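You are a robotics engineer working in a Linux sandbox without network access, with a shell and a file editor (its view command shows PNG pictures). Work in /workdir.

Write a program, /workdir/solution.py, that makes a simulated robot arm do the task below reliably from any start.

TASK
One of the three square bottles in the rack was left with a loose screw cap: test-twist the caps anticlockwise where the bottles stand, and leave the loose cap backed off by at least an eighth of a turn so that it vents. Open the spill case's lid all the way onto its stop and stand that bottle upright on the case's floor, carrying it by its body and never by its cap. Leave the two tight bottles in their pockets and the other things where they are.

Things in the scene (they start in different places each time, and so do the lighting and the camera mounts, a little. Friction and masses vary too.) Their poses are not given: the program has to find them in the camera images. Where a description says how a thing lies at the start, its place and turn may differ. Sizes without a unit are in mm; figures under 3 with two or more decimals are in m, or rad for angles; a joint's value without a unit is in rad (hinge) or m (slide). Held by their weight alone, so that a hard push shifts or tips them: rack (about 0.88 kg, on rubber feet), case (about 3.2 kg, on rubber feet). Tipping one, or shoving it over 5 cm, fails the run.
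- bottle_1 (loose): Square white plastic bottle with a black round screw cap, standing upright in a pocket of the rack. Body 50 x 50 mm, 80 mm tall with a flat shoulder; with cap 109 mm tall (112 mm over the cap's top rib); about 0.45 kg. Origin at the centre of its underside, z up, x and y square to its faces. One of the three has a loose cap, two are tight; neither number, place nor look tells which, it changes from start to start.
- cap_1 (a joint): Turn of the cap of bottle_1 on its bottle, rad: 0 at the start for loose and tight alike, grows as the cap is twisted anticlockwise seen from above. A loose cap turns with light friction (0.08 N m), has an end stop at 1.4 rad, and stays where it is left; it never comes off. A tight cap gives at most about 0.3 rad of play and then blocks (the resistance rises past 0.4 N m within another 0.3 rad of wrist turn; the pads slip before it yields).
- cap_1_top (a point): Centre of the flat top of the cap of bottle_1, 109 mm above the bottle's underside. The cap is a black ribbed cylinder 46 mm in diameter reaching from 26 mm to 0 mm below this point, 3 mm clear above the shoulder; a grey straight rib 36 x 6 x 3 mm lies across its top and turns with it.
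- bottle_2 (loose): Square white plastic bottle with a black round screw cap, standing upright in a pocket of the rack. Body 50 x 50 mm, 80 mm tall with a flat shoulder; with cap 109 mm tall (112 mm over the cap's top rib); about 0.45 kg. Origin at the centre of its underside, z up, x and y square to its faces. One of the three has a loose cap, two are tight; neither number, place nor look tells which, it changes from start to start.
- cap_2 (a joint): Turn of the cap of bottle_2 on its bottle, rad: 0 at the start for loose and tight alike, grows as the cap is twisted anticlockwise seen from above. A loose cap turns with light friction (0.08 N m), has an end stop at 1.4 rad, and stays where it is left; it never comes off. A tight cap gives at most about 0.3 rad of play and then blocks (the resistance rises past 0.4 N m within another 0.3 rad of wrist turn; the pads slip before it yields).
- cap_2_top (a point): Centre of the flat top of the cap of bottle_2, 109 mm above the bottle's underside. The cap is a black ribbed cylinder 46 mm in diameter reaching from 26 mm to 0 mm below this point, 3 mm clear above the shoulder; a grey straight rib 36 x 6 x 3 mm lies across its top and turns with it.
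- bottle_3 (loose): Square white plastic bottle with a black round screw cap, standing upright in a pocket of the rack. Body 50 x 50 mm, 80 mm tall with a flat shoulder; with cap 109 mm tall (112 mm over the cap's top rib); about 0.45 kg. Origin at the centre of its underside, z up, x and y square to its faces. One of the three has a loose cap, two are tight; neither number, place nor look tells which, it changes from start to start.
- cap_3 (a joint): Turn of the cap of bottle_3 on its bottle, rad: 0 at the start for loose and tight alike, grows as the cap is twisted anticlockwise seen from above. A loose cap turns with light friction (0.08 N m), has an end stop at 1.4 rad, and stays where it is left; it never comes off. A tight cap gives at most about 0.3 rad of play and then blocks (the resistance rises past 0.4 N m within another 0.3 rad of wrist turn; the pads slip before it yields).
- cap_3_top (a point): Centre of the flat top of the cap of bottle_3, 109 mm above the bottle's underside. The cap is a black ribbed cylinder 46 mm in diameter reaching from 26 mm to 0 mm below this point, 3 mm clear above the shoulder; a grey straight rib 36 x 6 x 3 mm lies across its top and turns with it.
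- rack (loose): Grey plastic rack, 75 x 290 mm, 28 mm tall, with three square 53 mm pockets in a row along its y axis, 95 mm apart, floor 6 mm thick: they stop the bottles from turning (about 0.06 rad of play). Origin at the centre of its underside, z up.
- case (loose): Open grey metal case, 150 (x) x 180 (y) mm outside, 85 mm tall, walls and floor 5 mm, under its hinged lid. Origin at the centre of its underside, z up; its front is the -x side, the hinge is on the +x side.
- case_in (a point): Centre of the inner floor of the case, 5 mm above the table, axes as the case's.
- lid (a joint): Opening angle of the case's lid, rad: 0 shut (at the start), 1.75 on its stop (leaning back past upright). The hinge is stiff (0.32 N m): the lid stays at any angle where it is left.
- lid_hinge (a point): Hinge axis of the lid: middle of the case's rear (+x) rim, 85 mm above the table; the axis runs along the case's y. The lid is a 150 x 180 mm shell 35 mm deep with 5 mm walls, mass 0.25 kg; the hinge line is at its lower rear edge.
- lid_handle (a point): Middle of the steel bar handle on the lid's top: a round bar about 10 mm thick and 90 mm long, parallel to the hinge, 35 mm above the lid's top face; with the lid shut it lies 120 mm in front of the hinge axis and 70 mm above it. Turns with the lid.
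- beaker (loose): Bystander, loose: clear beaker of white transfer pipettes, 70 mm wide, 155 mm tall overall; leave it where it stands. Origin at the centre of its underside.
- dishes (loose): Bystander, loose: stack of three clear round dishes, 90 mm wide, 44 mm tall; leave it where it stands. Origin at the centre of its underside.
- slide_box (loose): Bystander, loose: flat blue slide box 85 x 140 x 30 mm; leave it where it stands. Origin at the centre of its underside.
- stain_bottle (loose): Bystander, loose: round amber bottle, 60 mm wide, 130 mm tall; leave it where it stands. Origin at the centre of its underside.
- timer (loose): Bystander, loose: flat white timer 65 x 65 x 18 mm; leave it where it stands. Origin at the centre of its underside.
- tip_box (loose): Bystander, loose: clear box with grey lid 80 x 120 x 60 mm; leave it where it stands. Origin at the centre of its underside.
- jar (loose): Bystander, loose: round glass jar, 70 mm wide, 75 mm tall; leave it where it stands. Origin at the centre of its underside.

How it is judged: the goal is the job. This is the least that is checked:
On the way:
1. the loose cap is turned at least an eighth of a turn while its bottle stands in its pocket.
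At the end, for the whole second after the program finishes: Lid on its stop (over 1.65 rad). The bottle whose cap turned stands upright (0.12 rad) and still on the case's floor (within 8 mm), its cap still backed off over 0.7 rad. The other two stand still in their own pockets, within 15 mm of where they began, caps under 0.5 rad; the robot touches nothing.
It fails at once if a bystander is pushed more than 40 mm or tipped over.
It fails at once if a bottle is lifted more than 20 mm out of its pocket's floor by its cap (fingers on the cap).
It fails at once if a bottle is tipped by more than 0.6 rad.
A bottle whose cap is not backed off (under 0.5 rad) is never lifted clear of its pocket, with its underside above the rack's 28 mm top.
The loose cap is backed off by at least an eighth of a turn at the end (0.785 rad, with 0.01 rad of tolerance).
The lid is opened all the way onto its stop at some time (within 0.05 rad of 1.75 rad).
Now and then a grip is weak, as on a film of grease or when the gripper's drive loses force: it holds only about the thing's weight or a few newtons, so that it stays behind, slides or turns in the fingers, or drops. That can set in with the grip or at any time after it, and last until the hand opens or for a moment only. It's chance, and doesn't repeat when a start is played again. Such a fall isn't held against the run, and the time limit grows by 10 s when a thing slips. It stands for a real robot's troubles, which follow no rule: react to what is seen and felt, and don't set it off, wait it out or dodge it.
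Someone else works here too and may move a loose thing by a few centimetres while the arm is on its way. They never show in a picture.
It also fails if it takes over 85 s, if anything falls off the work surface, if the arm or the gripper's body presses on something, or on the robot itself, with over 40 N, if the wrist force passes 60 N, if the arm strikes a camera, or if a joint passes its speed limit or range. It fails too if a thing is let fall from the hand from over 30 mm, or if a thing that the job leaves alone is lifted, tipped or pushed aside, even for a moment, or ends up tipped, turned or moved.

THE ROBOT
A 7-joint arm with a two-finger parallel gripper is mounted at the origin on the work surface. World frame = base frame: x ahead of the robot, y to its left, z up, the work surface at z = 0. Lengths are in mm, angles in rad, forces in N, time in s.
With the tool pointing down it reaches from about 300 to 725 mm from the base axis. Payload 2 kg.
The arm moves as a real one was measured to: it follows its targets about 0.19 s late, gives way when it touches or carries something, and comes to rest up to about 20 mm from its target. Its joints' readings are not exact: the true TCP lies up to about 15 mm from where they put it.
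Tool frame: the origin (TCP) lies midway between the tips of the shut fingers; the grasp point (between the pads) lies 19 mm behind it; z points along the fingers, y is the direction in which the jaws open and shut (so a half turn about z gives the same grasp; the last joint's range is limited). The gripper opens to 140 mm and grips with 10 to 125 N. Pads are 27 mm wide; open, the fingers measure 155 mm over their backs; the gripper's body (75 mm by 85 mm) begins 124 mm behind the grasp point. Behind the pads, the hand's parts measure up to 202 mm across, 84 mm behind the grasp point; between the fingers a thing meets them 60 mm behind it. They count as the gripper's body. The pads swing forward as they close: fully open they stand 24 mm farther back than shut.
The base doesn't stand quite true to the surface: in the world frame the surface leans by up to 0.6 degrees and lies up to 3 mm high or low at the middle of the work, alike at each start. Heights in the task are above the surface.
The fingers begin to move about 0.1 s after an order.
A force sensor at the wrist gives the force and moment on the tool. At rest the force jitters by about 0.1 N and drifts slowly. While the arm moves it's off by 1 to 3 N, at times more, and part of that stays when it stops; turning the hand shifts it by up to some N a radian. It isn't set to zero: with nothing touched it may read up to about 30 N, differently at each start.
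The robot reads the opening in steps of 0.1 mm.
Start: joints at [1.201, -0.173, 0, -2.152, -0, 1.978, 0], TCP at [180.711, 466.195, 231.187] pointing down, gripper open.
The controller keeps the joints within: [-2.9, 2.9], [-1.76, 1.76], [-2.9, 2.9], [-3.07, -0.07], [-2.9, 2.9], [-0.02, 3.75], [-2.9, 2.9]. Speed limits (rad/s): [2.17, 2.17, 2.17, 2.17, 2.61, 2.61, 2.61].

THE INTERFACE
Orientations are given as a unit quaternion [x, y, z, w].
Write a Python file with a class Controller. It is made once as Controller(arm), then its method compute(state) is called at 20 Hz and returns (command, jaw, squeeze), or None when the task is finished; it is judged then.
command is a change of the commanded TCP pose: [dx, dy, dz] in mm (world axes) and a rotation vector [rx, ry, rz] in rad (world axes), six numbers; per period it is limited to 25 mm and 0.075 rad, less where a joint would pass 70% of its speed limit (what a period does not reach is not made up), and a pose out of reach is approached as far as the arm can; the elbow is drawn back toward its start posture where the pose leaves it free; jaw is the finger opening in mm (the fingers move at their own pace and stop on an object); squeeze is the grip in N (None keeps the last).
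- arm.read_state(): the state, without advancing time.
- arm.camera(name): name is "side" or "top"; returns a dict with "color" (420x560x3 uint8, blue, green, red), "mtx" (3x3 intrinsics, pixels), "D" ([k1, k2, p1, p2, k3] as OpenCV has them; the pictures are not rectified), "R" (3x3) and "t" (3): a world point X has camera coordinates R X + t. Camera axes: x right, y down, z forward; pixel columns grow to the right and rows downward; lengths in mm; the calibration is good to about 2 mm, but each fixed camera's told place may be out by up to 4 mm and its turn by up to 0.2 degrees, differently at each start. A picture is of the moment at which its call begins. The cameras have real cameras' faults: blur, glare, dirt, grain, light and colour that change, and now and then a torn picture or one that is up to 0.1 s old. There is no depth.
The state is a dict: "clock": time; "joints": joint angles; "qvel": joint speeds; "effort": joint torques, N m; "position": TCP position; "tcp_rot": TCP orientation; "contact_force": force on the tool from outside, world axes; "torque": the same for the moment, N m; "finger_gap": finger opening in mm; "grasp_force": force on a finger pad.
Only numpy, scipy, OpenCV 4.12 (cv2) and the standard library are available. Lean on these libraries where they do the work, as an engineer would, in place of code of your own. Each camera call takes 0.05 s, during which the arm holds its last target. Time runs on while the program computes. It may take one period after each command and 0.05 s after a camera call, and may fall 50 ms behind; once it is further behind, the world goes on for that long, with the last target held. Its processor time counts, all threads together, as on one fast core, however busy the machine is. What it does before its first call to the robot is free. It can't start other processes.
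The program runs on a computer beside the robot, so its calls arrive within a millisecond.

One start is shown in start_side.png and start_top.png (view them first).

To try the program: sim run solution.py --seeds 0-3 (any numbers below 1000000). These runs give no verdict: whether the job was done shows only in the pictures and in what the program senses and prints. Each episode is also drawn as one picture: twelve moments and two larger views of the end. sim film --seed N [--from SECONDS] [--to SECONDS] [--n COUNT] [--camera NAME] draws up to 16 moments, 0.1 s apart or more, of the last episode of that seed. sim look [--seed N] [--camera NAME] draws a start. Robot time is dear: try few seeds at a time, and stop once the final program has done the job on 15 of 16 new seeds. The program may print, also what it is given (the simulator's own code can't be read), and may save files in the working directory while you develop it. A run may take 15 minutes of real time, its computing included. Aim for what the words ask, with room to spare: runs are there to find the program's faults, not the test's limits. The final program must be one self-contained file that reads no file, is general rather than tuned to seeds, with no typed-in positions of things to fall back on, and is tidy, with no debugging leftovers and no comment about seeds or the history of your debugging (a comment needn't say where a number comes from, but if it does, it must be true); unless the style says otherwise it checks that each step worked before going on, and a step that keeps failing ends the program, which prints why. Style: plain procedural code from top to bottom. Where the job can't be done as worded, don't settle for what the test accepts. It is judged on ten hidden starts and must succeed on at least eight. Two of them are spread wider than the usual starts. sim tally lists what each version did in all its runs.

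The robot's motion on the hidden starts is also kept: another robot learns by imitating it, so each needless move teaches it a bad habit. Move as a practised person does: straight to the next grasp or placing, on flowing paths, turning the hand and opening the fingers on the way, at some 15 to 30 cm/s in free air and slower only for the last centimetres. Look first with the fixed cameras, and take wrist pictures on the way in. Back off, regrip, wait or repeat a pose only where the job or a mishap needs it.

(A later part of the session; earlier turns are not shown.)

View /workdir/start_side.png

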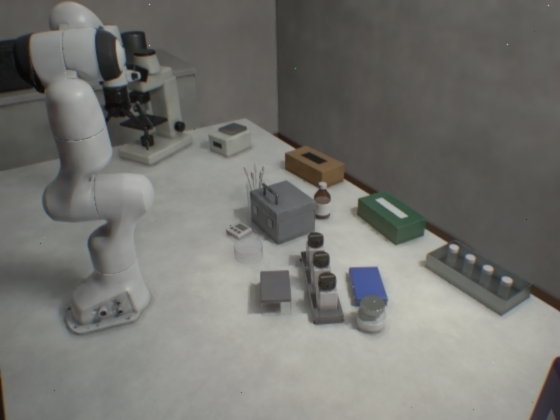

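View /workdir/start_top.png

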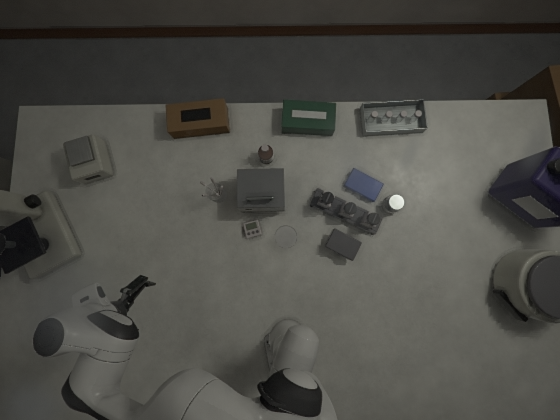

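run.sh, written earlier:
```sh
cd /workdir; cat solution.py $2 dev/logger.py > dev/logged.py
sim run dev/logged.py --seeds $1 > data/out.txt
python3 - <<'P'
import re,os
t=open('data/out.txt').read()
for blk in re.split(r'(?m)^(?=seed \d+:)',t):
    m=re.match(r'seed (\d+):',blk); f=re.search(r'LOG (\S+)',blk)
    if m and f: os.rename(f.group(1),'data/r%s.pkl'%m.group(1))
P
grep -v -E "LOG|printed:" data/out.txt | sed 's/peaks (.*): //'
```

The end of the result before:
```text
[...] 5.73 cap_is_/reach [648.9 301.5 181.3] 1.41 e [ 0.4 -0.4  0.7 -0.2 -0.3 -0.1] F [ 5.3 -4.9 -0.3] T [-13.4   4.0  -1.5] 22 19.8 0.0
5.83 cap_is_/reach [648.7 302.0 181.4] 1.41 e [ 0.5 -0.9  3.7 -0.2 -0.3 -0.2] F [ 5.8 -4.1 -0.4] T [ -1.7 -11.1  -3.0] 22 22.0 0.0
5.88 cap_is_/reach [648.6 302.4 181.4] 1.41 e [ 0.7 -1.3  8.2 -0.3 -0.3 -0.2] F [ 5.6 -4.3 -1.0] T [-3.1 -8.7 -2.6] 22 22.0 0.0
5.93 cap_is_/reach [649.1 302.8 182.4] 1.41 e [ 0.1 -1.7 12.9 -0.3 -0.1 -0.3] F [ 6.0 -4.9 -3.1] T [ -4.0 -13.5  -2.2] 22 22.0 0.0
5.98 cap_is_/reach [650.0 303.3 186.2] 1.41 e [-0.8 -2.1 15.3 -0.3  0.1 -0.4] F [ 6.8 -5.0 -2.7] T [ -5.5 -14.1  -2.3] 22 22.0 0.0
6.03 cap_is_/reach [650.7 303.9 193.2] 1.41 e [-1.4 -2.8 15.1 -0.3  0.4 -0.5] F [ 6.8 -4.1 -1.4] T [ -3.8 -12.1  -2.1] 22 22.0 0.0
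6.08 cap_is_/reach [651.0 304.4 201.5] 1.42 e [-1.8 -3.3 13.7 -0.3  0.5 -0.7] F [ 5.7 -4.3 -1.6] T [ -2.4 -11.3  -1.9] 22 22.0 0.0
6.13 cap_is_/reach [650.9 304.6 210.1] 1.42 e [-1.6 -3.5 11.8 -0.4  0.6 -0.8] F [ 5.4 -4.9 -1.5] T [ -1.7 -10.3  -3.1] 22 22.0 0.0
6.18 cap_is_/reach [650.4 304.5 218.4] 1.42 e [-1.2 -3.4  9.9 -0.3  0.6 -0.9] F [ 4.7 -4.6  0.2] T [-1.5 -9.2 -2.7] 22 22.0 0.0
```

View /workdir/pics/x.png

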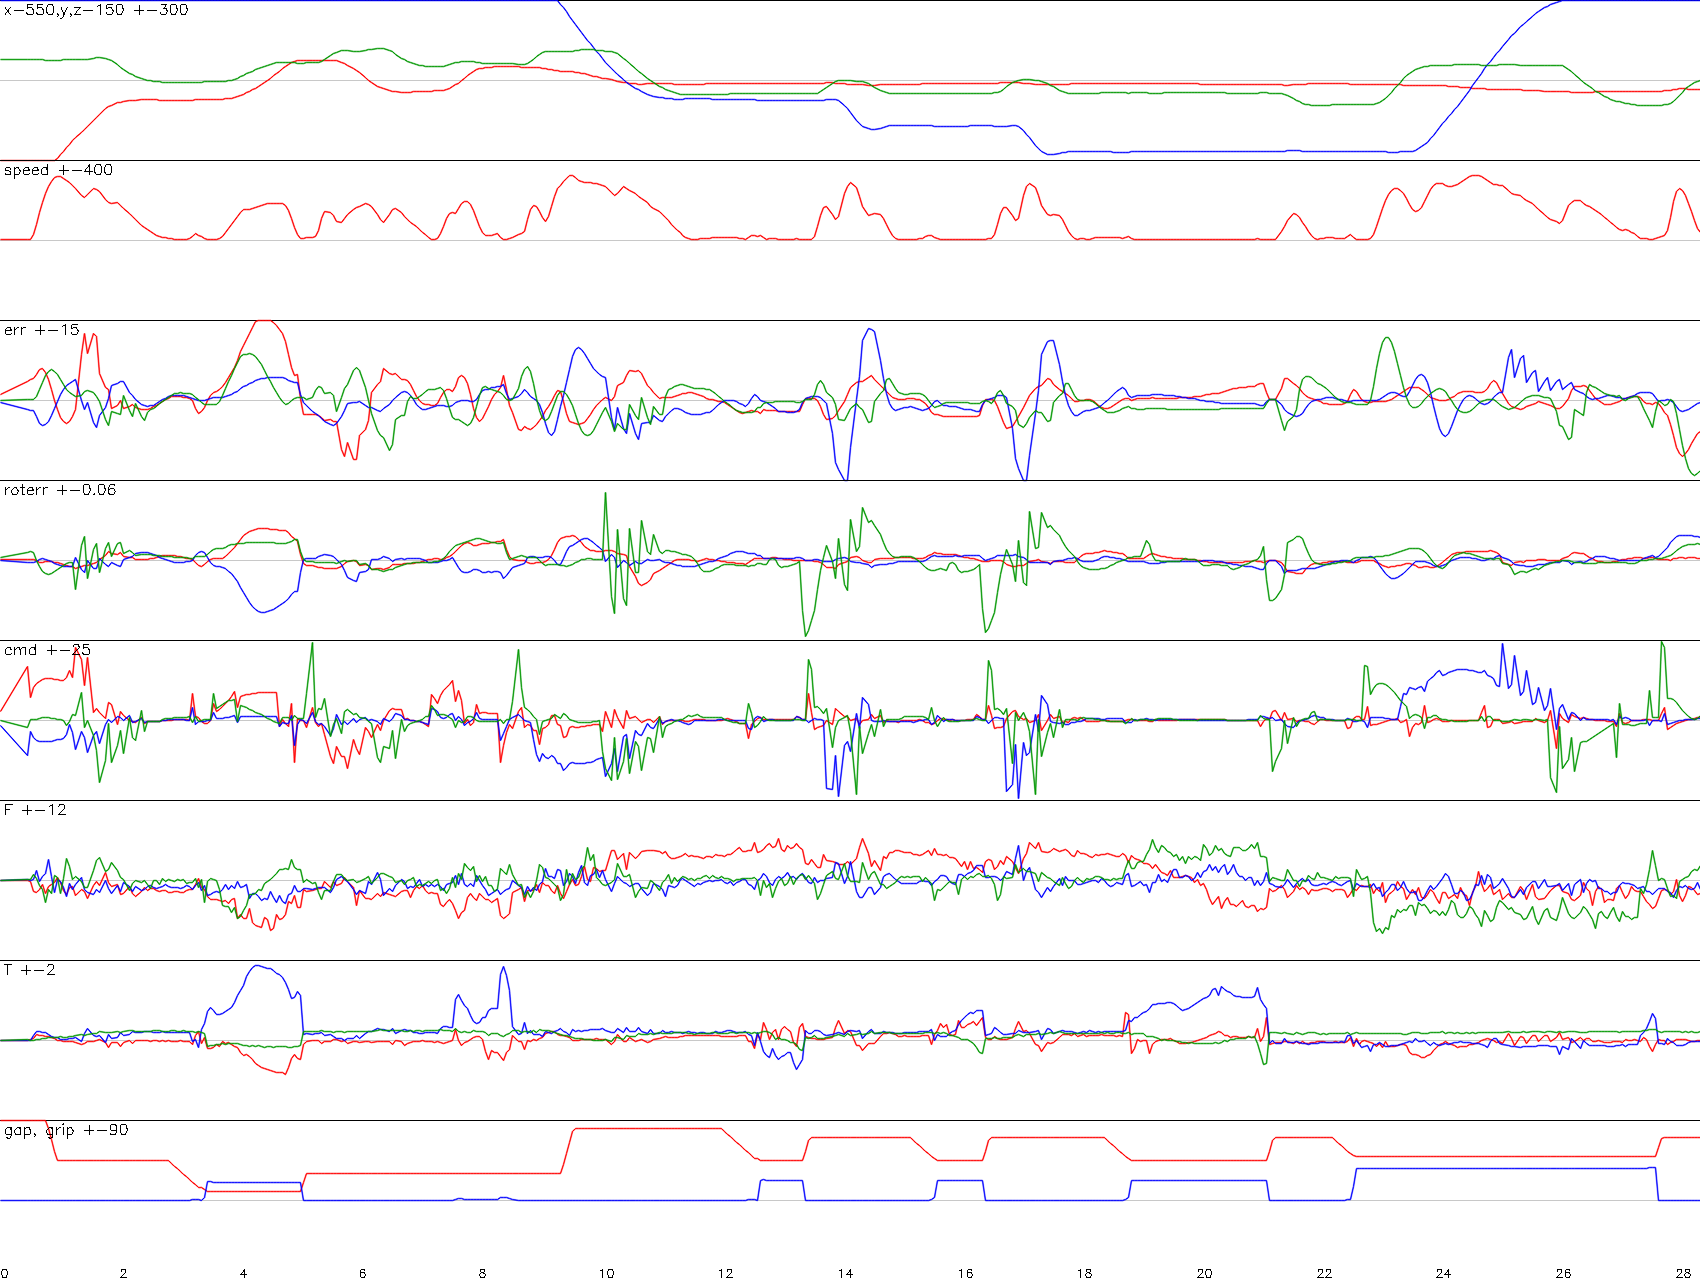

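```bash
cd /workdir; PYTHONPATH=dev python3 - <<'E'
from ed import rep,between
between('def stroke(','    robot.strokes.append','''def stroke(robot, change, time=None):
    """Add a smooth stroke to the path, starting now. Strokes that overlap blend into one sweep."""
    change = np.r_[change, np.zeros(6 - len(change))]
    length, turn = np.linalg.norm(change.reshape(2, 3), axis=1)
    time = time or max(0.3 + length / 195, 0.3 + turn / 0.85, 0.115 * np.sqrt(length))
    time = max(time, 0.1 + 1.8 * np.sqrt(abs(elbow_bend(robot.goal + change) - elbow_bend(robot.goal))))
''')
rep("[1.5, 1.5, 2.5, 0.02, 0.02, 0.03]","[3, 3, 3.5, 0.02, 0.02, 0.03]")
between('    reached, speed, felt_stop =','def lid_lean','''    reached, speed, blocked = angle, 0.0, False
    while not blocked and angle < (end + 0.3 if end == LID_STOP else end - 0.1):
        if gripping and not holding(robot, BAR_WIDTH):
            break
        speed = min(speed + 0.15, 1.2, max(0.2, 4.0 * (end - angle)))
        step = on_lid(point, angle + speed * PERIOD) - on_lid(point, angle)
        bar_rolling = gripping * BAR_WIDTH / 2 * speed * PERIOD * UP
        robot.goal[:3] += frame @ step + bar_rolling
        angle += speed * PERIOD
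        yield from tick(robot, free=False)
        back, sideways, _ = (side_force(robot) - unloaded) @ frame
        give_way(robot, sideways * frame[:, 1])
        reached = np.interp((robot.pose - start)[:3] @ frame[:, 0], travels, angles)
        # Near the stop it takes only about 11 N to tip the case.
        blocked = -back > np.interp(LID_STOP - reached, [0.03, 0.15, 0.45], [5, 8.5, 14])
    halt(robot, robot.pose - 4 * blocked * np.r_[frame[:, 0], 0, 0, 0])
    print(f"swing {robot.state['clock']:.1f} {reached:.3f} {angle:.3f} {blocked}")  #DBG
    return reached, blocked and reached > LID_STOP - 0.13


''')
rep('def met_something','''def give_way(robot, force):
    """Yield a little to a force of more than a newton."""
    robot.goal[:3] += 0.1 * force * (1 - 1 / max(np.linalg.norm(force), 1.0))


def met_something''')
rep("(1.25, 30)","(1.3, 30)")
rep("-(8 + 20 * lean) * turn_z(case.pose[2])[:, 0], 0.35)","-(12 + 20 * lean) * turn_z(case.pose[2])[:, 0])")
rep('''    while way * (robot.goal[5] - start) < CAP_STOP + 0.4 and holding(robot, CAP_WIDTH) and not blocked:
''','''    while not blocked and way * (robot.goal[5] - start) < FULL_TWIST:
        if not holding(robot, CAP_WIDTH) or robot.state["grasp_force"] < CAP_SQUEEZE / 2:
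            break
''')
rep("- CAP_STOP - 0.4)","- FULL_TWIST)")
rep("CAP_STOP = 1.4\n","CAP_STOP = 1.4\nFULL_TWIST = CAP_STOP + 0.3\n")
rep('''            if turned is not None and turned < CAP_STOP + 0.17:
                yield from let_go(robot, 70)
                return turned > CAP_STOP - 0.1
''','''            if turned is not None and (turned < CAP_STOP - 0.1 or CAP_STOP < turned < CAP_STOP + 0.17):
                yield from let_go(robot, 70)
                return turned > CAP_STOP
''')
rep('''        yield from grip(robot, BODY_WIDTH, BODY_SQUEEZE, CAP_WIDTH + 1)
''','''        firm = yield from grip(robot, BODY_WIDTH, BODY_SQUEEZE, CAP_WIDTH + 1)
''')
rep("while holding(robot, BODY_WIDTH) and not landed","while firm and holding(robot, BODY_WIDTH) and not landed")
E
cat > dev/inj1.py <<'E'

# dev only: stale poses, handle lost, greasy first twist, bottle left behind once
_n={}
def _first(k): _n[k]=_n.get(k,0)+1; return _n[k]==1
_survey,_swing,_twist,_carry,_sense=survey,swing_lid,twist,carry,sense
_fake={}
def sense(r):
    t=_sense(r); r.state=dict(r.state,**_fake); return t
def survey(r):
    c,k=_survey(r); c.pose=c.pose+[22,-20,.05]; k.pose=k.pose+[-25,22,-.08]; return c,k
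def _wrap(g,jaw,a,b,fake):
    i=0
    try:
        while True:
            _fake.clear()
            if a<=i<b: _fake.update(fake)
            c=next(g); yield (c[0],jaw,c[2]) if a<=i<b else c; i+=1
    except StopIteration as e: _fake.clear(); return e.value
def swing_lid(*a): return _wrap(_swing(*a),20,12,99,{}) if _first('s') else _swing(*a)
def twist(*a): return _wrap(_twist(*a),54,8,999,dict(finger_gap=45,grasp_force=22)) if _first('t') else _twist(*a)
def carry(*a): return _wrap(_carry(*a),56,0,14,dict(finger_gap=49,grasp_force=35)) if _first('c') else _carry(*a)
E
bash dev/run.sh 4,102 dev/inj1.py; python3 dev/check.py 4 102; cp pics/x.png pics/y.png; python3 dev/plot.py 102
```

View /workdir/pics/x.png

```text
seed 4: ran (34.6 s, 0.2 s of it while the program computed)
  {'wrist_N': 6.9, 'joint_speed': 0.51}
    MOVED [ 5.851e+02  1.288e+02 -5.000e-02] [ 5.633e+02  1.490e+02 -9.250e-02] 0.18402442336082458 1.4585692882537842 1.4397497177124023
    touch 4.0 w10.0 off -5.8 miss -5.5 [-11.2   2.2  -4.1]
    swing 5.1 0.506 0.690 False
    lid seen 0.66
    touch 7.0 w10.0 off 2.8 miss 3.3 [-11.2   2.2  -4.1]
    swing 8.0 1.109 1.217 False
    lid seen 1.11
    swing 11.8 1.767 1.816 True
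    lid seen 1.72
    MOVED [ 5.040e+02 -1.112e+02 -2.050e-01] [ 5.288e+02 -1.332e+02 -1.225e-01] 0.05630826577544212 1.3030571937561035 1.3215456008911133
    touch 15.7 w46.0 off -2.8 miss -2.4 [-9.4  4.  -5.9]
    twist 18.4 1.698 False
    twist 19.4 0.334 True
    twist 24.3 1.553 True
    touch 25.8 w50.0 off -1.8 miss -2.6 [-9.4  4.  -5.9]
    carry 26.8 False 119.3
    carry 32.0 True -1.6
seed 102: ran (35.45 s, 0.2 s of it while the program computed)
  {'wrist_N': 11.63, 'joint_speed': 0.52}
    MOVED [ 4.937e+02  3.028e+02 -1.050e-01] [ 4.715e+02  3.198e+02 -1.825e-01] 0.30597400665283203 1.0845125913619995 1.0188584327697754
    touch 3.4 w10.0 off -5.8 miss -5.5 [-10.6 -11.3  -4.6]
    swing 4.5 0.516 0.690 False
    lid seen 0.67
    touch 6.3 w10.0 off 4.3 miss 4.4 [-11.2 -11.   -4.7]
    swing 8.7 1.824 1.864 True
    lid seen 1.75
    MOVED [ 4.496e+02 -6.680e+01 -3.750e-01] [ 4.750e+02 -8.900e+01 -2.975e-01] 0.1047595739364624 1.1961512565612793 1.2619143724441528
    touch 12.7 w46.0 off -5.8 miss -6.0 [-8.2 -3.9 -4.7]
    twist 15.4 1.696 False
    twist 16.4 0.306 True
    twist 19.9 0.337 True
    touch 22.2 w46.0 off -2.3 miss -2.3 [-7.  -1.7 -5.9]
    twist 24.6 1.486 True
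    carry 26.7 False 112.7
    touch 28.5 w50.0 off -1.8 miss -2.3 [-5.6 -1.6 -4.5]
    carry 32.8 True -1.9
2 run
4 lid 1.67 dcase [0. 2.] drack [0.4 0. ] capside 3.1 case [563.3 149.   -0.9] rack [ 528.8 -133.2   -1.2] q7 -1.81 q4 -1.54 [] 0
102 lid 1.75 dcase [0.8 2. ] drack [-0.8  0. ] capside 3.9 case [471.5 319.8  -1.8] rack [475. -89.  -3.] q7 -1.55 q4 -1.18 [] 0
```

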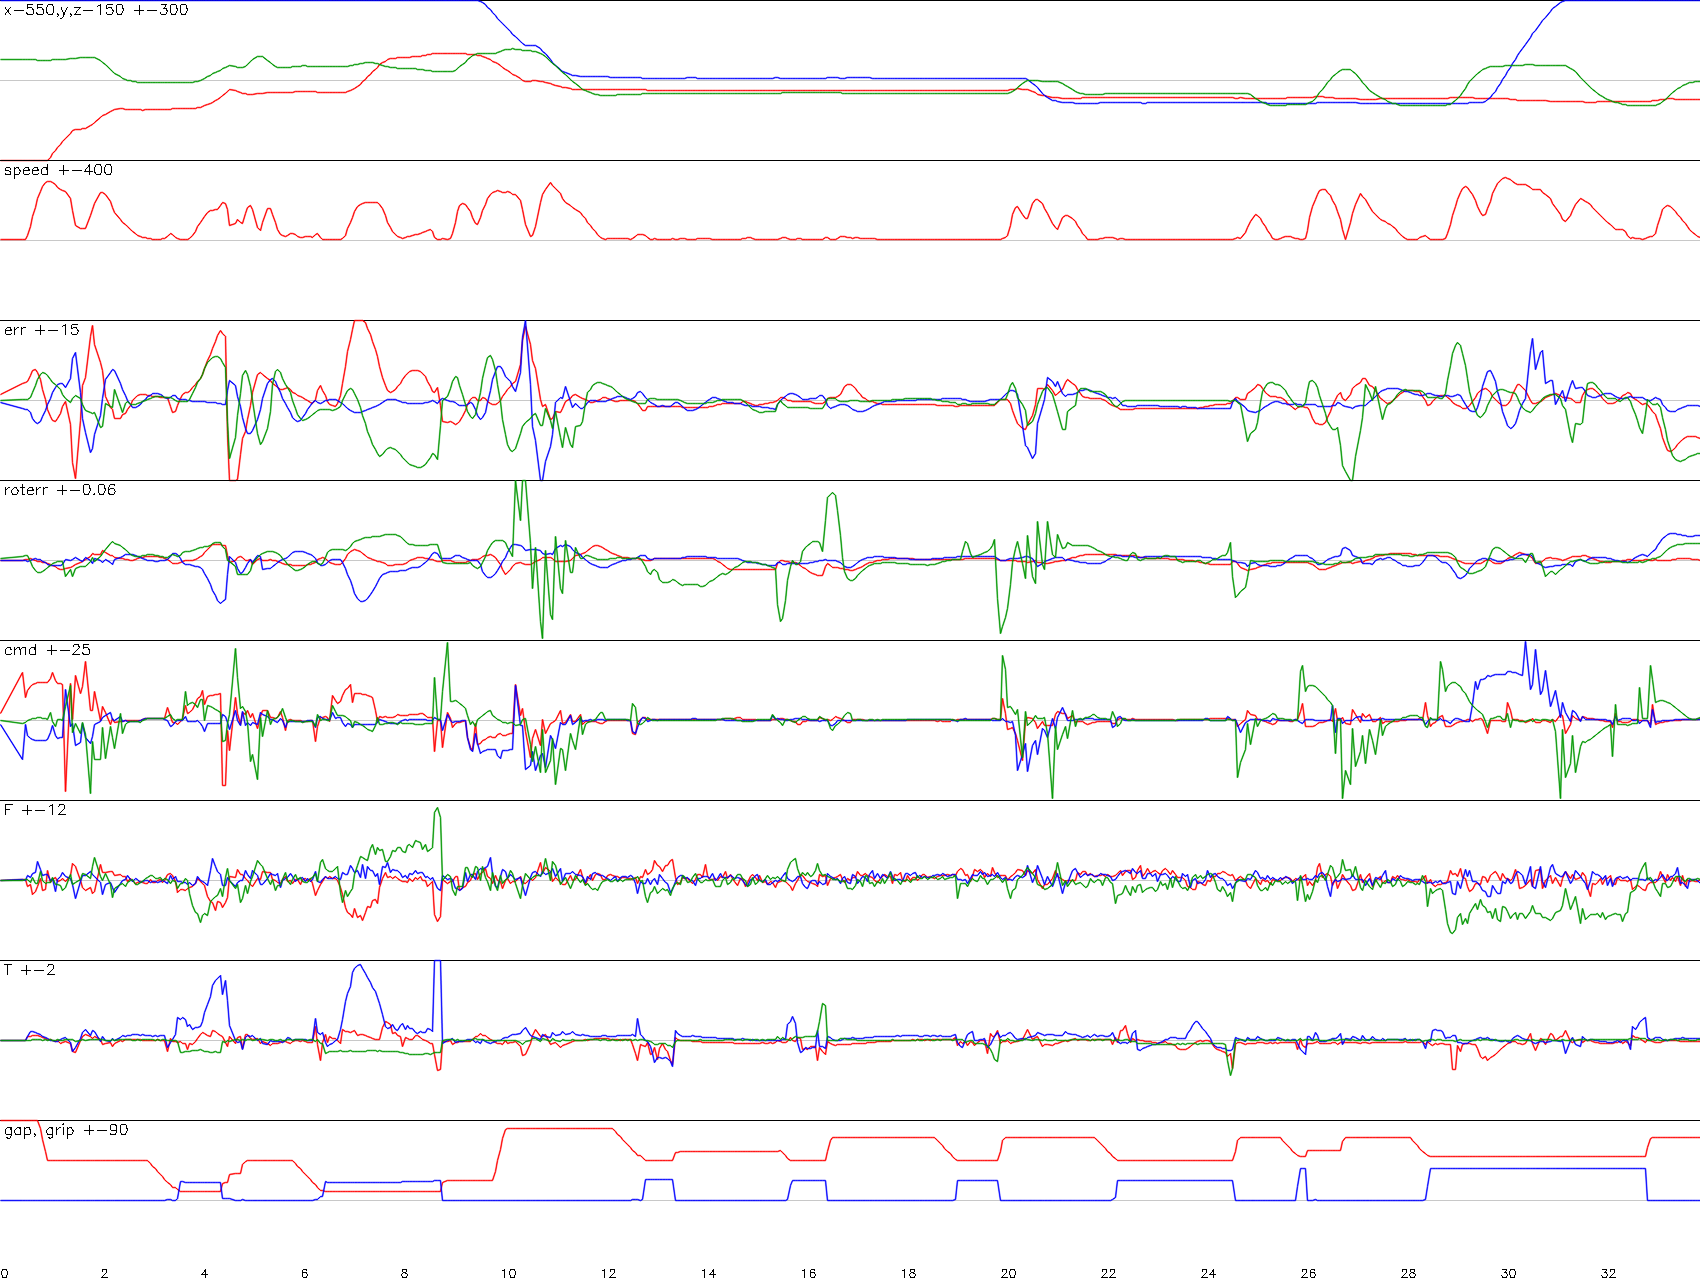

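```bash
cd /workdir; PYTHONPATH=dev python3 - <<'E'
from ed import rep,between
rep("CAP_STOP + 0.17","CAP_STOP + 0.21")
rep("CAP_STOP + 0.3\n","CAP_STOP + 0.33\n")
rep('''    start, unloaded = robot.pose[5], robot.state["torque"][2]
''','''    start, unloaded = robot.pose[5], robot.state["torque"][2]
''')
rep('''        turned = way * (robot.pose[5] - start)
''','''        give_way(robot, side_force(robot) - robot.force_before_grip)
        turned = way * (robot.pose[5] - start)
''')
rep('''    robot.squeeze = squeeze
    forces = [side_force(robot)] * 2
''','''    robot.squeeze, robot.force_before_grip = squeeze, side_force(robot)
    forces = [robot.force_before_grip] * 2
''')
between("    return SimpleNamespace(arm=arm","def jacobian",'''    return SimpleNamespace(
        arm=arm, state=state, pose=pose, ticked_at=state["clock"] - PERIOD,
        goal=pose.copy(), strokes=[], point=pose, velocity=np.zeros(6),
        sent=pose, trim=np.zeros(6), sliding=np.zeros(7), overrun=1.0,
        jaw=state["finger_gap"], squeeze=BAR_SQUEEZE, force_before_grip=np.zeros(3),
        offset=np.zeros(3), sight=UP, votes=0.0)


''')
rep("angle > LID_STOP - 0.12:","angle > LID_STOP - 0.2:")
E
cat > dev/inj2.py <<'E'

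# dev only: cramped order and limited wrist; bottle dropped once on the way
_ld,_wr,_carry=lid_distance,wrist_room,carry
def lid_distance(c,p): return _ld(c,p) if np.ndim(p)>1 else _ld(c,p)-70
_done=[]
def carry(r,*a):
    g=_carry(r,*a); p=r.pose; first=not _done; _done.append(1)
    try:
        while True:
            c=next(g); yield (c[0],58,c[2]) if first and np.linalg.norm(r.pose[:2]-p[:2])>DROP else c
    except StopIteration as e: return e.value
E
(cat dev/inj2.py; echo "DROP=1e9") > /tmp/i2.py; (cat dev/inj2.py; echo "DROP=25"; echo "def wrist_room(*a): return 1.5") > /tmp/i3.py
bash dev/run.sh 5 /tmp/i2.py; bash dev/run.sh 16 /tmp/i3.py; python3 dev/check.py 5 16
cat > /tmp/pl.py <<'E'
import sys; sys.path.insert(0,'/workdir')
from solution import *
import time
np.set_printoptions(precision=1,suppress=True,linewidth=200)
rng=np.random.default_rng(1)
class A:
    def __init__(s,p): s.p=p
    def read_state(s): return dict(clock=0.,position=s.p[:3],tcp_rot=hand_rotation(s.p).as_quat(),finger_gap=0)
def plan(a,b,*k,**kw):
    r=make_robot(A(np.array(a,float)));t=time.process_time();plan_arch(r,np.array(b,float),*k,**kw);t=time.process_time()-t
    T=max(s.start+s.time for s in r.strokes);return path_at(r,np.arange(0,T,.05)),t
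def clear(c,P,pts):
    W=np.vstack([p[:3]+np.array(pts)@turn_z(p[5]).T for p in P]);L=(to_local(c.pose,W)-HINGE)@turn_y(1.75)-[-75,0,17.5]
    return np.linalg.norm(np.maximum(np.abs(L)-[75,90,17.5],0),axis=1).min()
def hand(g): return [[sx*x,sy*y,z] for sx in(-1,1) for sy in(-1,1) for x,y,z in((13.5,g/2+7.5,0),(13.5,g/2+14,37),(14,g/2+35,72),(14,g/2+35,110),(14,55+g/5,150),(30,35,190),(40,10,190))]
out=[]
while len(out)<300:
    c=SimpleNamespace(pose=np.array([rng.uniform(390,650),rng.uniform(70,360),rng.uniform(-.3,.3)]));k=SimpleNamespace(pose=np.array([rng.uniform(400,650),rng.uniform(-330,20),rng.uniform(-.85,.7)]))
    L=to_local(c.pose,to_world(k.pose,[[x,y,0] for x in(-37,37) for y in np.linspace(-145,145,20)]))
    if np.linalg.norm(np.maximum(np.abs(L[:,:2]-[40,0])-[115,90],0),axis=1).min()<15: continue
    y=POCKETS[rng.integers(2)*rng.integers(3)];b=to_world(k.pose,[0,y,0]);tn=min(.8 if lid_distance(c,b)<88 else .1,wrist_room(k,[0,y,0])-FULL_TWIST)
    P,t1=plan([*to_world(c.pose,[165,0,180]),0,0,c.pose[2]+QUARTER],[*b[:2],94,0,0,k.pose[2]+tn],OVER_CAPS_Z,c)
    d1=clear(c,P[np.linalg.norm(P[:,:2]-P[0,:2],axis=1)>25],hand(80))
    Q,t2=plan([*b[:2],52,0,0,k.pose[2]+QUARTER],[*to_world(c.pose,[-8,0,57]),0,0,c.pose[2]+QUARTER*np.clip(round((k.pose[2]+QUARTER-c.pose[2])/QUARTER),0,1)],CARRY_Z,c,carrying=True)
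    d2=clear(c,Q,hand(50)+[[x,y,z] for x in(-25,25) for y in(-25,25) for z in(-46,0,34)])
    out.append([d1,d2,len(P)*.05,len(Q)*.05,t1*1e3,t2*1e3,*to_local(c.pose,b)[:2]])
out=np.array(out)
for i in (0,1): print(out[out[:,i].argsort()[:5]])
print(out[out[:,3].argsort()[-4:]],out.max(0))
E
OMP_NUM_THREADS=1 python3 /tmp/pl.py
```

View /workdir/pics/x.png

```text
seed 5: ran (27.44 s, 0.24 s of it while the program computed)
  {'wrist_N': 6.41, 'joint_speed': 0.45}
    touch 3.7 w10.0 off -4.3 miss -4.5 [-7.6  5.  -0.5]
    swing 5.3 1.152 1.218 False
    lid seen 1.20
    swing 9.0 1.763 1.812 True
    lid seen 1.75
    twist 13.4 0.311 True
    twist 16.5 0.318 True
    touch 18.9 w46.0 off -2.3 miss -3.6 [-6.7  4.4 -0.8]
    twist 21.0 1.351 True
    touch 21.3 w46.0 off -2.8 miss -2.6 [-8.3  2.4  0.6]
    twist 22.8 0.832 True
    twist 25.8 1.033 True
    Stopped: all three caps feel tight
1 run
seed 16: ran (28.08 s, 0.18 s of it while the program computed)
  {'wrist_N': 7.82, 'joint_speed': 0.54}
    touch 3.8 w10.0 off -4.3 miss -6.7 [-7.4  5.3 -5.1]
    swing 5.5 1.161 1.218 False
    lid seen 1.21
    swing 9.3 1.768 1.823 True
    lid seen 1.72
    twist 15.4 1.477 True
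    touch 17.7 w50.0 off -3.3 miss -3.8 [-4.4  9.  -6.8]
    carry 19.2 False 148.3
    fallen 0.6095566153526306 [421.12538754 -66.70416426  -1.53750608]
    Stopped: the bottle cannot be held
1 run
5 lid 1.72 dcase [1.6 2.4] drack [-0.4  0.4] capside 5.3 case [551.7 220.5  -0.4] rack [576.6 -42.    4.7] q7 -2.37 q4 -1.50 [] 0
16 lid 1.73 dcase [-0.4  1.2] drack [0.4 0. ] capside 2.3 case [593.2 201.7   1.2] rack [ 442.4 -255.8    0.1] q7 -1.63 q4 -1.48 [] 0
[[   8.3   30.5    3.     3.2    7.5    9.1   92.4 -173.6]
 [  16.    30.5    3.5    3.5    6.5    9.3  -39.3 -317.3]
 [  16.1   30.5    3.5    3.2    9.7    8.5  -98.5 -215. ]
 [  16.6   30.5    3.5    3.6    9.2    8.6  -95.6 -340.3]
 [  16.7   30.5    4.2    4.2    8.7    9.6 -136.2 -489.9]]
[[  26.3    0.     2.7    3.9    5.9   11.4  248.3  -15.7]
 [  25.7    0.     3.1    4.5    7.3   14.1  285.3  -69. ]
 [  23.3   28.3    3.2    3.7    6.8   11.5  215.9 -150.7]
 [  23.8   28.7    2.5    3.9    5.5   12.3  280.  -161.9]
 [  24.2   30.     3.     3.9    7.4   11.1  307.3 -242.1]]
[[  20.8   30.5    4.3    4.9   16.9   21.   128.3 -648. ]
 [  19.4   30.5    4.7    5.    13.4   14.7  -56.4 -674.3]
 [  21.5   30.5    4.2    5.    13.6   14.   167.1 -656.1]
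 [  19.4   30.5    4.8    5.3   15.6   17.6  -50.3 -751.5]] [ 26.3  58.1   4.8   5.3  16.9  21.  332.9 -15.7]
```

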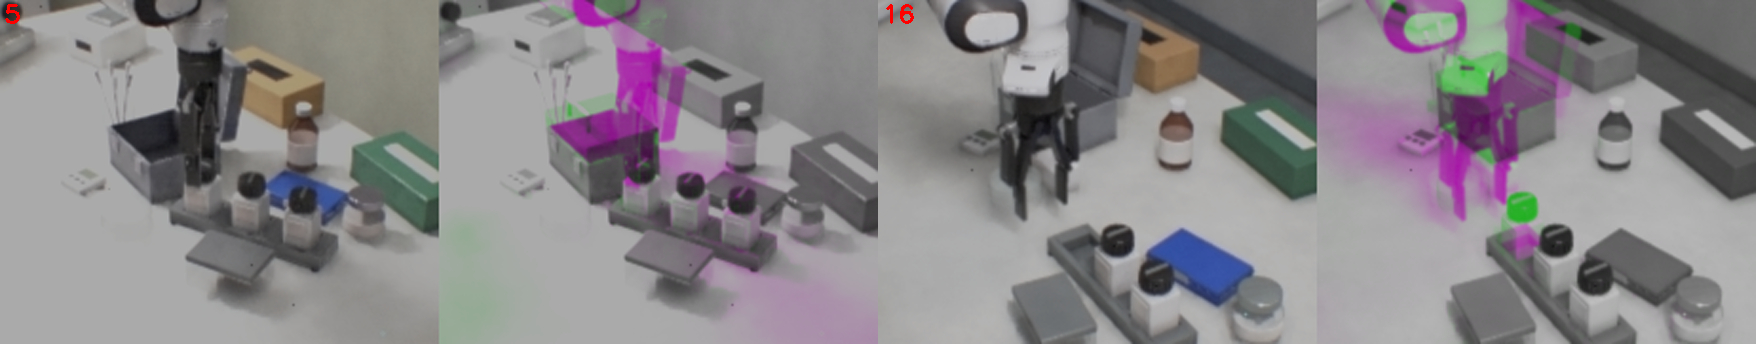

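```bash
cd /workdir; cat > dev/tw.py <<'E'
import pickle,sys,numpy as np,itertools
for s in sys.argv[1:]:
    log,_=pickle.load(open(f'/workdir/data/r{s}.pkl','rb'))
    for k,g in itertools.groupby(range(len(log)),key=lambda i:'twist' in log[i]['names']):
        g=list(g)
        if k:
            L=log[g[0]:g[-1]+8];t=np.array([l['st']['torque'][2] for l in L])
            print(s,'%.1f psi %.2f-%.2f'%(L[0]['st']['clock'],L[0]['pose'][5],L[-7]['pose'][5]),' '.join('%d'%round(x) for x in (t[0]-t[:-6])*100),'|',' '.join('%d'%round(x) for x in (t[0]-t[-6:])*100))
E
python3 dev/tw.py 5 16 1 11 100 101 103 104; python3 dev/show.py 5 19 21.2 3
python3 - <<'E'
import sys,pickle; sys.path.insert(0,'/workdir')
from solution import *
for s in (1,4,11,100,101,102,103,104):
    log,pics=pickle.load(open(f'/workdir/data/r{s}.pkl','rb'));v=make_view([pics[-2][2]]);T=log[-1]['things']
    o=[]
    for p in (T['case'][0],T['rack'][0],np.array([380,0,0.])):
        sc,q=search(sights_of(BOTTLE_TOP,p,[v]),p,grid(100,4),[0.]);o.append((round(sc,2),(q-p)[:2].tolist()))
    print(s,o)
E
```

```text
5 12.7 psi 0.57-0.88 0 1 3 7 5 5 5 6 5 8 9 19 29 42 | 57 61 -5 -6 -5 -8
5 15.9 psi 0.56-0.88 0 0 5 3 2 1 4 1 4 2 8 18 29 44 | 59 64 -9 -8 -9 -12
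5 19.2 psi 1.05-2.40 0 0 3 2 8 8 7 8 7 7 7 7 8 8 8 8 10 11 13 12 14 14 14 15 15 18 18 20 22 23 25 27 26 29 29 32 | 31 26 26 26 20 25
5 21.6 psi 2.38-1.55 0 0 -6 -6 -13 -10 -11 -15 -15 -16 -17 -17 -20 -19 -20 -23 -25 -23 -24 -28 -27 -28 -29 -28 -31 | -32 -22 -17 -21 -27 -27
5 24.4 psi 1.05-1.92 0 1 1 5 5 8 9 10 11 10 10 9 10 9 10 11 14 15 14 16 15 14 17 17 18 22 | 23 24 41 89 125 11
16 13.4 psi -0.22-1.26 0 -3 2 3 8 3 4 4 4 3 3 2 2 1 1 3 3 1 0 1 2 0 -1 -1 -1 -2 -4 -3 -5 -4 -6 -7 -8 -8 -9 -8 -10 -8 -8 0 44 | 78 96 -15 -16 -16 -15
1 13.4 psi 0.19-1.68 0 -4 2 9 11 8 9 9 9 9 9 9 8 8 8 8 9 9 8 10 8 7 6 6 6 7 6 5 5 5 5 4 3 2 4 3 3 3 4 4 19 60 | 62 76 -5 -7 -7 -5
11 9.9 psi -0.57--0.29 0 0 6 3 12 6 8 7 8 12 15 23 33 | 48 50 0 -1 -1 -3
11 12.8 psi -0.59--0.31 0 0 4 4 10 5 7 8 7 9 12 20 31 | 45 47 -1 -1 -2 -6
11 15.9 psi -0.59-0.89 0 1 4 4 12 7 9 9 9 8 8 9 8 8 8 9 9 9 8 8 9 6 7 9 8 7 7 8 8 8 9 6 6 6 7 7 5 6 8 7 32 | 70 71 1 -1 -2 0
100 13.5 psi -0.11-0.17 0 1 4 10 6 9 10 10 10 13 17 25 35 | 49 51 3 1 2 0
100 16.9 psi -0.12-0.17 0 -1 2 8 5 8 11 10 9 13 16 25 36 | 49 51 2 0 2 -2
100 20.4 psi -0.12-1.37 0 0 0 6 9 6 7 8 8 7 8 8 8 8 7 9 9 10 10 10 10 8 9 10 10 11 11 11 12 11 12 10 10 11 11 11 12 13 13 12 23 60 | 87 77 5 5 5 7
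101 12.8 psi 0.12-0.38 0 0 2 6 18 14 18 20 20 25 28 32 | 43 46 15 16 15 9
101 15.8 psi 0.12-0.38 0 2 7 6 10 12 16 16 16 21 26 36 | 48 52 14 13 13 11
101 19.0 psi 0.11-1.60 0 0 1 8 7 8 11 12 18 15 17 17 17 19 20 22 22 26 24 26 26 25 25 25 24 25 23 25 23 19 20 16 15 13 13 13 12 9 10 8 24 50 | 78 76 -3 -2 -1 1
103 13.4 psi -0.16-0.14 0 -1 4 6 7 4 6 6 7 11 14 18 29 40 | 53 57 -6 -3 -3 -9
103 16.3 psi -0.17-1.31 0 2 6 6 10 8 11 9 10 8 10 9 10 9 8 9 8 8 8 10 10 7 8 8 8 10 8 5 6 8 6 5 3 5 4 3 3 4 6 5 16 55 | 78 73 -4 -3 -4 -3
104 10.2 psi 0.10-0.39 0 -1 6 10 11 6 9 9 9 12 16 26 37 | 51 54 2 1 2 -1
104 13.7 psi 0.09-1.58 0 1 5 5 12 8 10 12 11 12 12 11 10 11 13 13 11 13 14 16 16 14 15 15 15 18 17 17 17 18 18 17 16 16 18 18 18 18 19 20 21 61 | 90 74 11 10 10 11
19.04 cap_is_/grip [542.0  38.2  96.0] 1.05 e [ 0.9 -1.0 -1.1 -0.1  0.3 -0.2] F [ 1.8 -6.2 -2.1] T [-34.6 -22.9  27.8] 30 47.0 22.3
19.19 cap_is_/grip [542.5  38.0  96.1] 1.05 e [ 1.3 -1.3 -1.3 -0.1  0.0 -0.1] F [ 0.3 -5.9 -1.5] T [-27.6  26.1  27.5] 30 47.0 22.4
19.34 cap_is_/twist [542.8  37.9  96.1] 1.05 e [ 0.9 -1.2 -1.3 -0.0 -0.3  5.8] F [ 0.8 -6.3 -2.2] T [-36.3  14.7  23.9] 30 47.0 22.4
19.49 cap_is_/twist [542.6  37.7  96.1] 1.13 e [ 1.0 -0.9 -1.3 -0.0 -0.3  7.3] F [ 0.3 -5.1 -1.7] T [-19.1  21.3  19.3] 30 47.0 22.5
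19.64 cap_is_/twist [542.4  37.9  96.1] 1.22 e [ 0.9 -0.9 -1.2 -0.0 -0.4  7.1] F [ 0.2 -4.9 -0.9] T [-21.7  33.1  20.0] 30 47.0 22.6
19.79 cap_is_/twist [542.2  37.9  96.0] 1.31 e [ 0.6 -0.6 -1.2 -0.0 -0.4  7.1] F [ 0.1 -5.0  1.0] T [-10.2  55.0  19.9] 30 47.0 22.7
19.94 cap_is_/twist [541.9  37.9  96.1] 1.40 e [ 0.3 -0.3 -1.3 -0.0 -0.5  8.0] F [ 0.4 -6.4 -1.3] T [-11.7  39.1  19.5] 30 47.0 22.5
20.09 cap_is_/twist [541.5  38.1  96.0] 1.50 e [ 0.4 -0.2 -1.2 -0.0 -0.5 11.0] F [-1.6 -7.1 -0.2] T [-10.8  39.6  16.0] 30 47.0 22.5
20.24 cap_is_/twist [541.1  38.1  96.0] 1.64 e [ 0.3  0.1 -1.2 -0.0 -0.5 13.3] F [-0.8 -5.9 -0.7] T [-8.5 49.0 13.6] 30 47.0 22.5
20.39 cap_is_/twist [540.3  38.1  96.1] 1.81 e [ 0.5  0.3 -1.3  0.0 -0.6 13.0] F [ 0.0 -6.7  0.3] T [-16.1  37.9  11.9] 30 47.0 22.4
20.54 cap_is_/twist [539.8  38.1  96.1] 1.97 e [ 0.6  0.5 -1.3  0.0 -0.6 13.1] F [-1.0 -7.0  1.0] T [-36.2  46.8   9.3] 30 47.0 22.4
20.69 cap_is_/twist [539.3  38.0  96.1] 2.14 e [ 0.6  0.5 -1.3  0.0 -0.6 12.7] F [-1.5 -9.9 -0.3] T [-60.5  48.5   3.7] 30 47.0 22.4
20.84 cap_is_/twist [538.9  38.0  96.2] 2.30 e [ 0.6  0.4 -1.4  0.0 -0.6  8.7] F [-1.0 -9.2  0.2] T [-72.1  42.1   1.0] 30 47.0 22.3
20.99 cap_is_/let_go [538.7  37.7  96.2] 2.40 e [0.0 0.0 0.0 0.0 0.0 0.0] F [ -1.1 -10.1   0.9] T [-71.0  37.5  -4.9] 56 47.0 22.3
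21.14 cap_is_/grip [538.4  37.6  96.2] 2.45 e [ 0.3  0.1  0.1  0.0 -0.0 -4.8] F [-0.3 -9.7 -0.9] T [-49.0  -7.9   0.7] 53 55.0 0.0
1 [(np.float64(0.84), [-8.0, -4.0]), (np.float64(1.44), [12.0, -87.99999999999999]), (np.float64(1.06), [100.0, -72.0])]
4 [(np.float64(0.81), [100.0, -12.0]), (np.float64(1.54), [4.0, 4.0]), (np.float64(0.84), [-4.0, 84.0])]
11 [(np.float64(0.91), [-12.0, -4.0]), (np.float64(1.7), [64.0, 76.0]), (np.float64(0.56), [-48.0, 84.0])]
100 [(np.float64(0.96), [-8.0, -4.0]), (np.float64(1.51), [4.0, 4.0]), (np.float64(0.88), [0.0, 100.0])]
101 [(np.float64(1.32), [-8.0, -8.0]), (np.float64(1.72), [4.0, 4.0]), (np.float64(0.5), [-60.0, -24.0])]
102 [(np.float64(1.09), [-12.0, -4.0]), (np.float64(1.68), [28.0, 92.0]), (np.float64(0.74), [40.0, -76.0])]
103 [(np.float64(0.98), [-8.0, 0.0]), (np.float64(1.43), [28.0, 96.0]), (np.float64(0.87), [-36.0, 16.0])]
104 [(np.float64(1.33), [-12.0, -4.0]), (np.float64(1.68), [4.0, 100.0]), (np.float64(0.78), [76.0, -100.0])]
```

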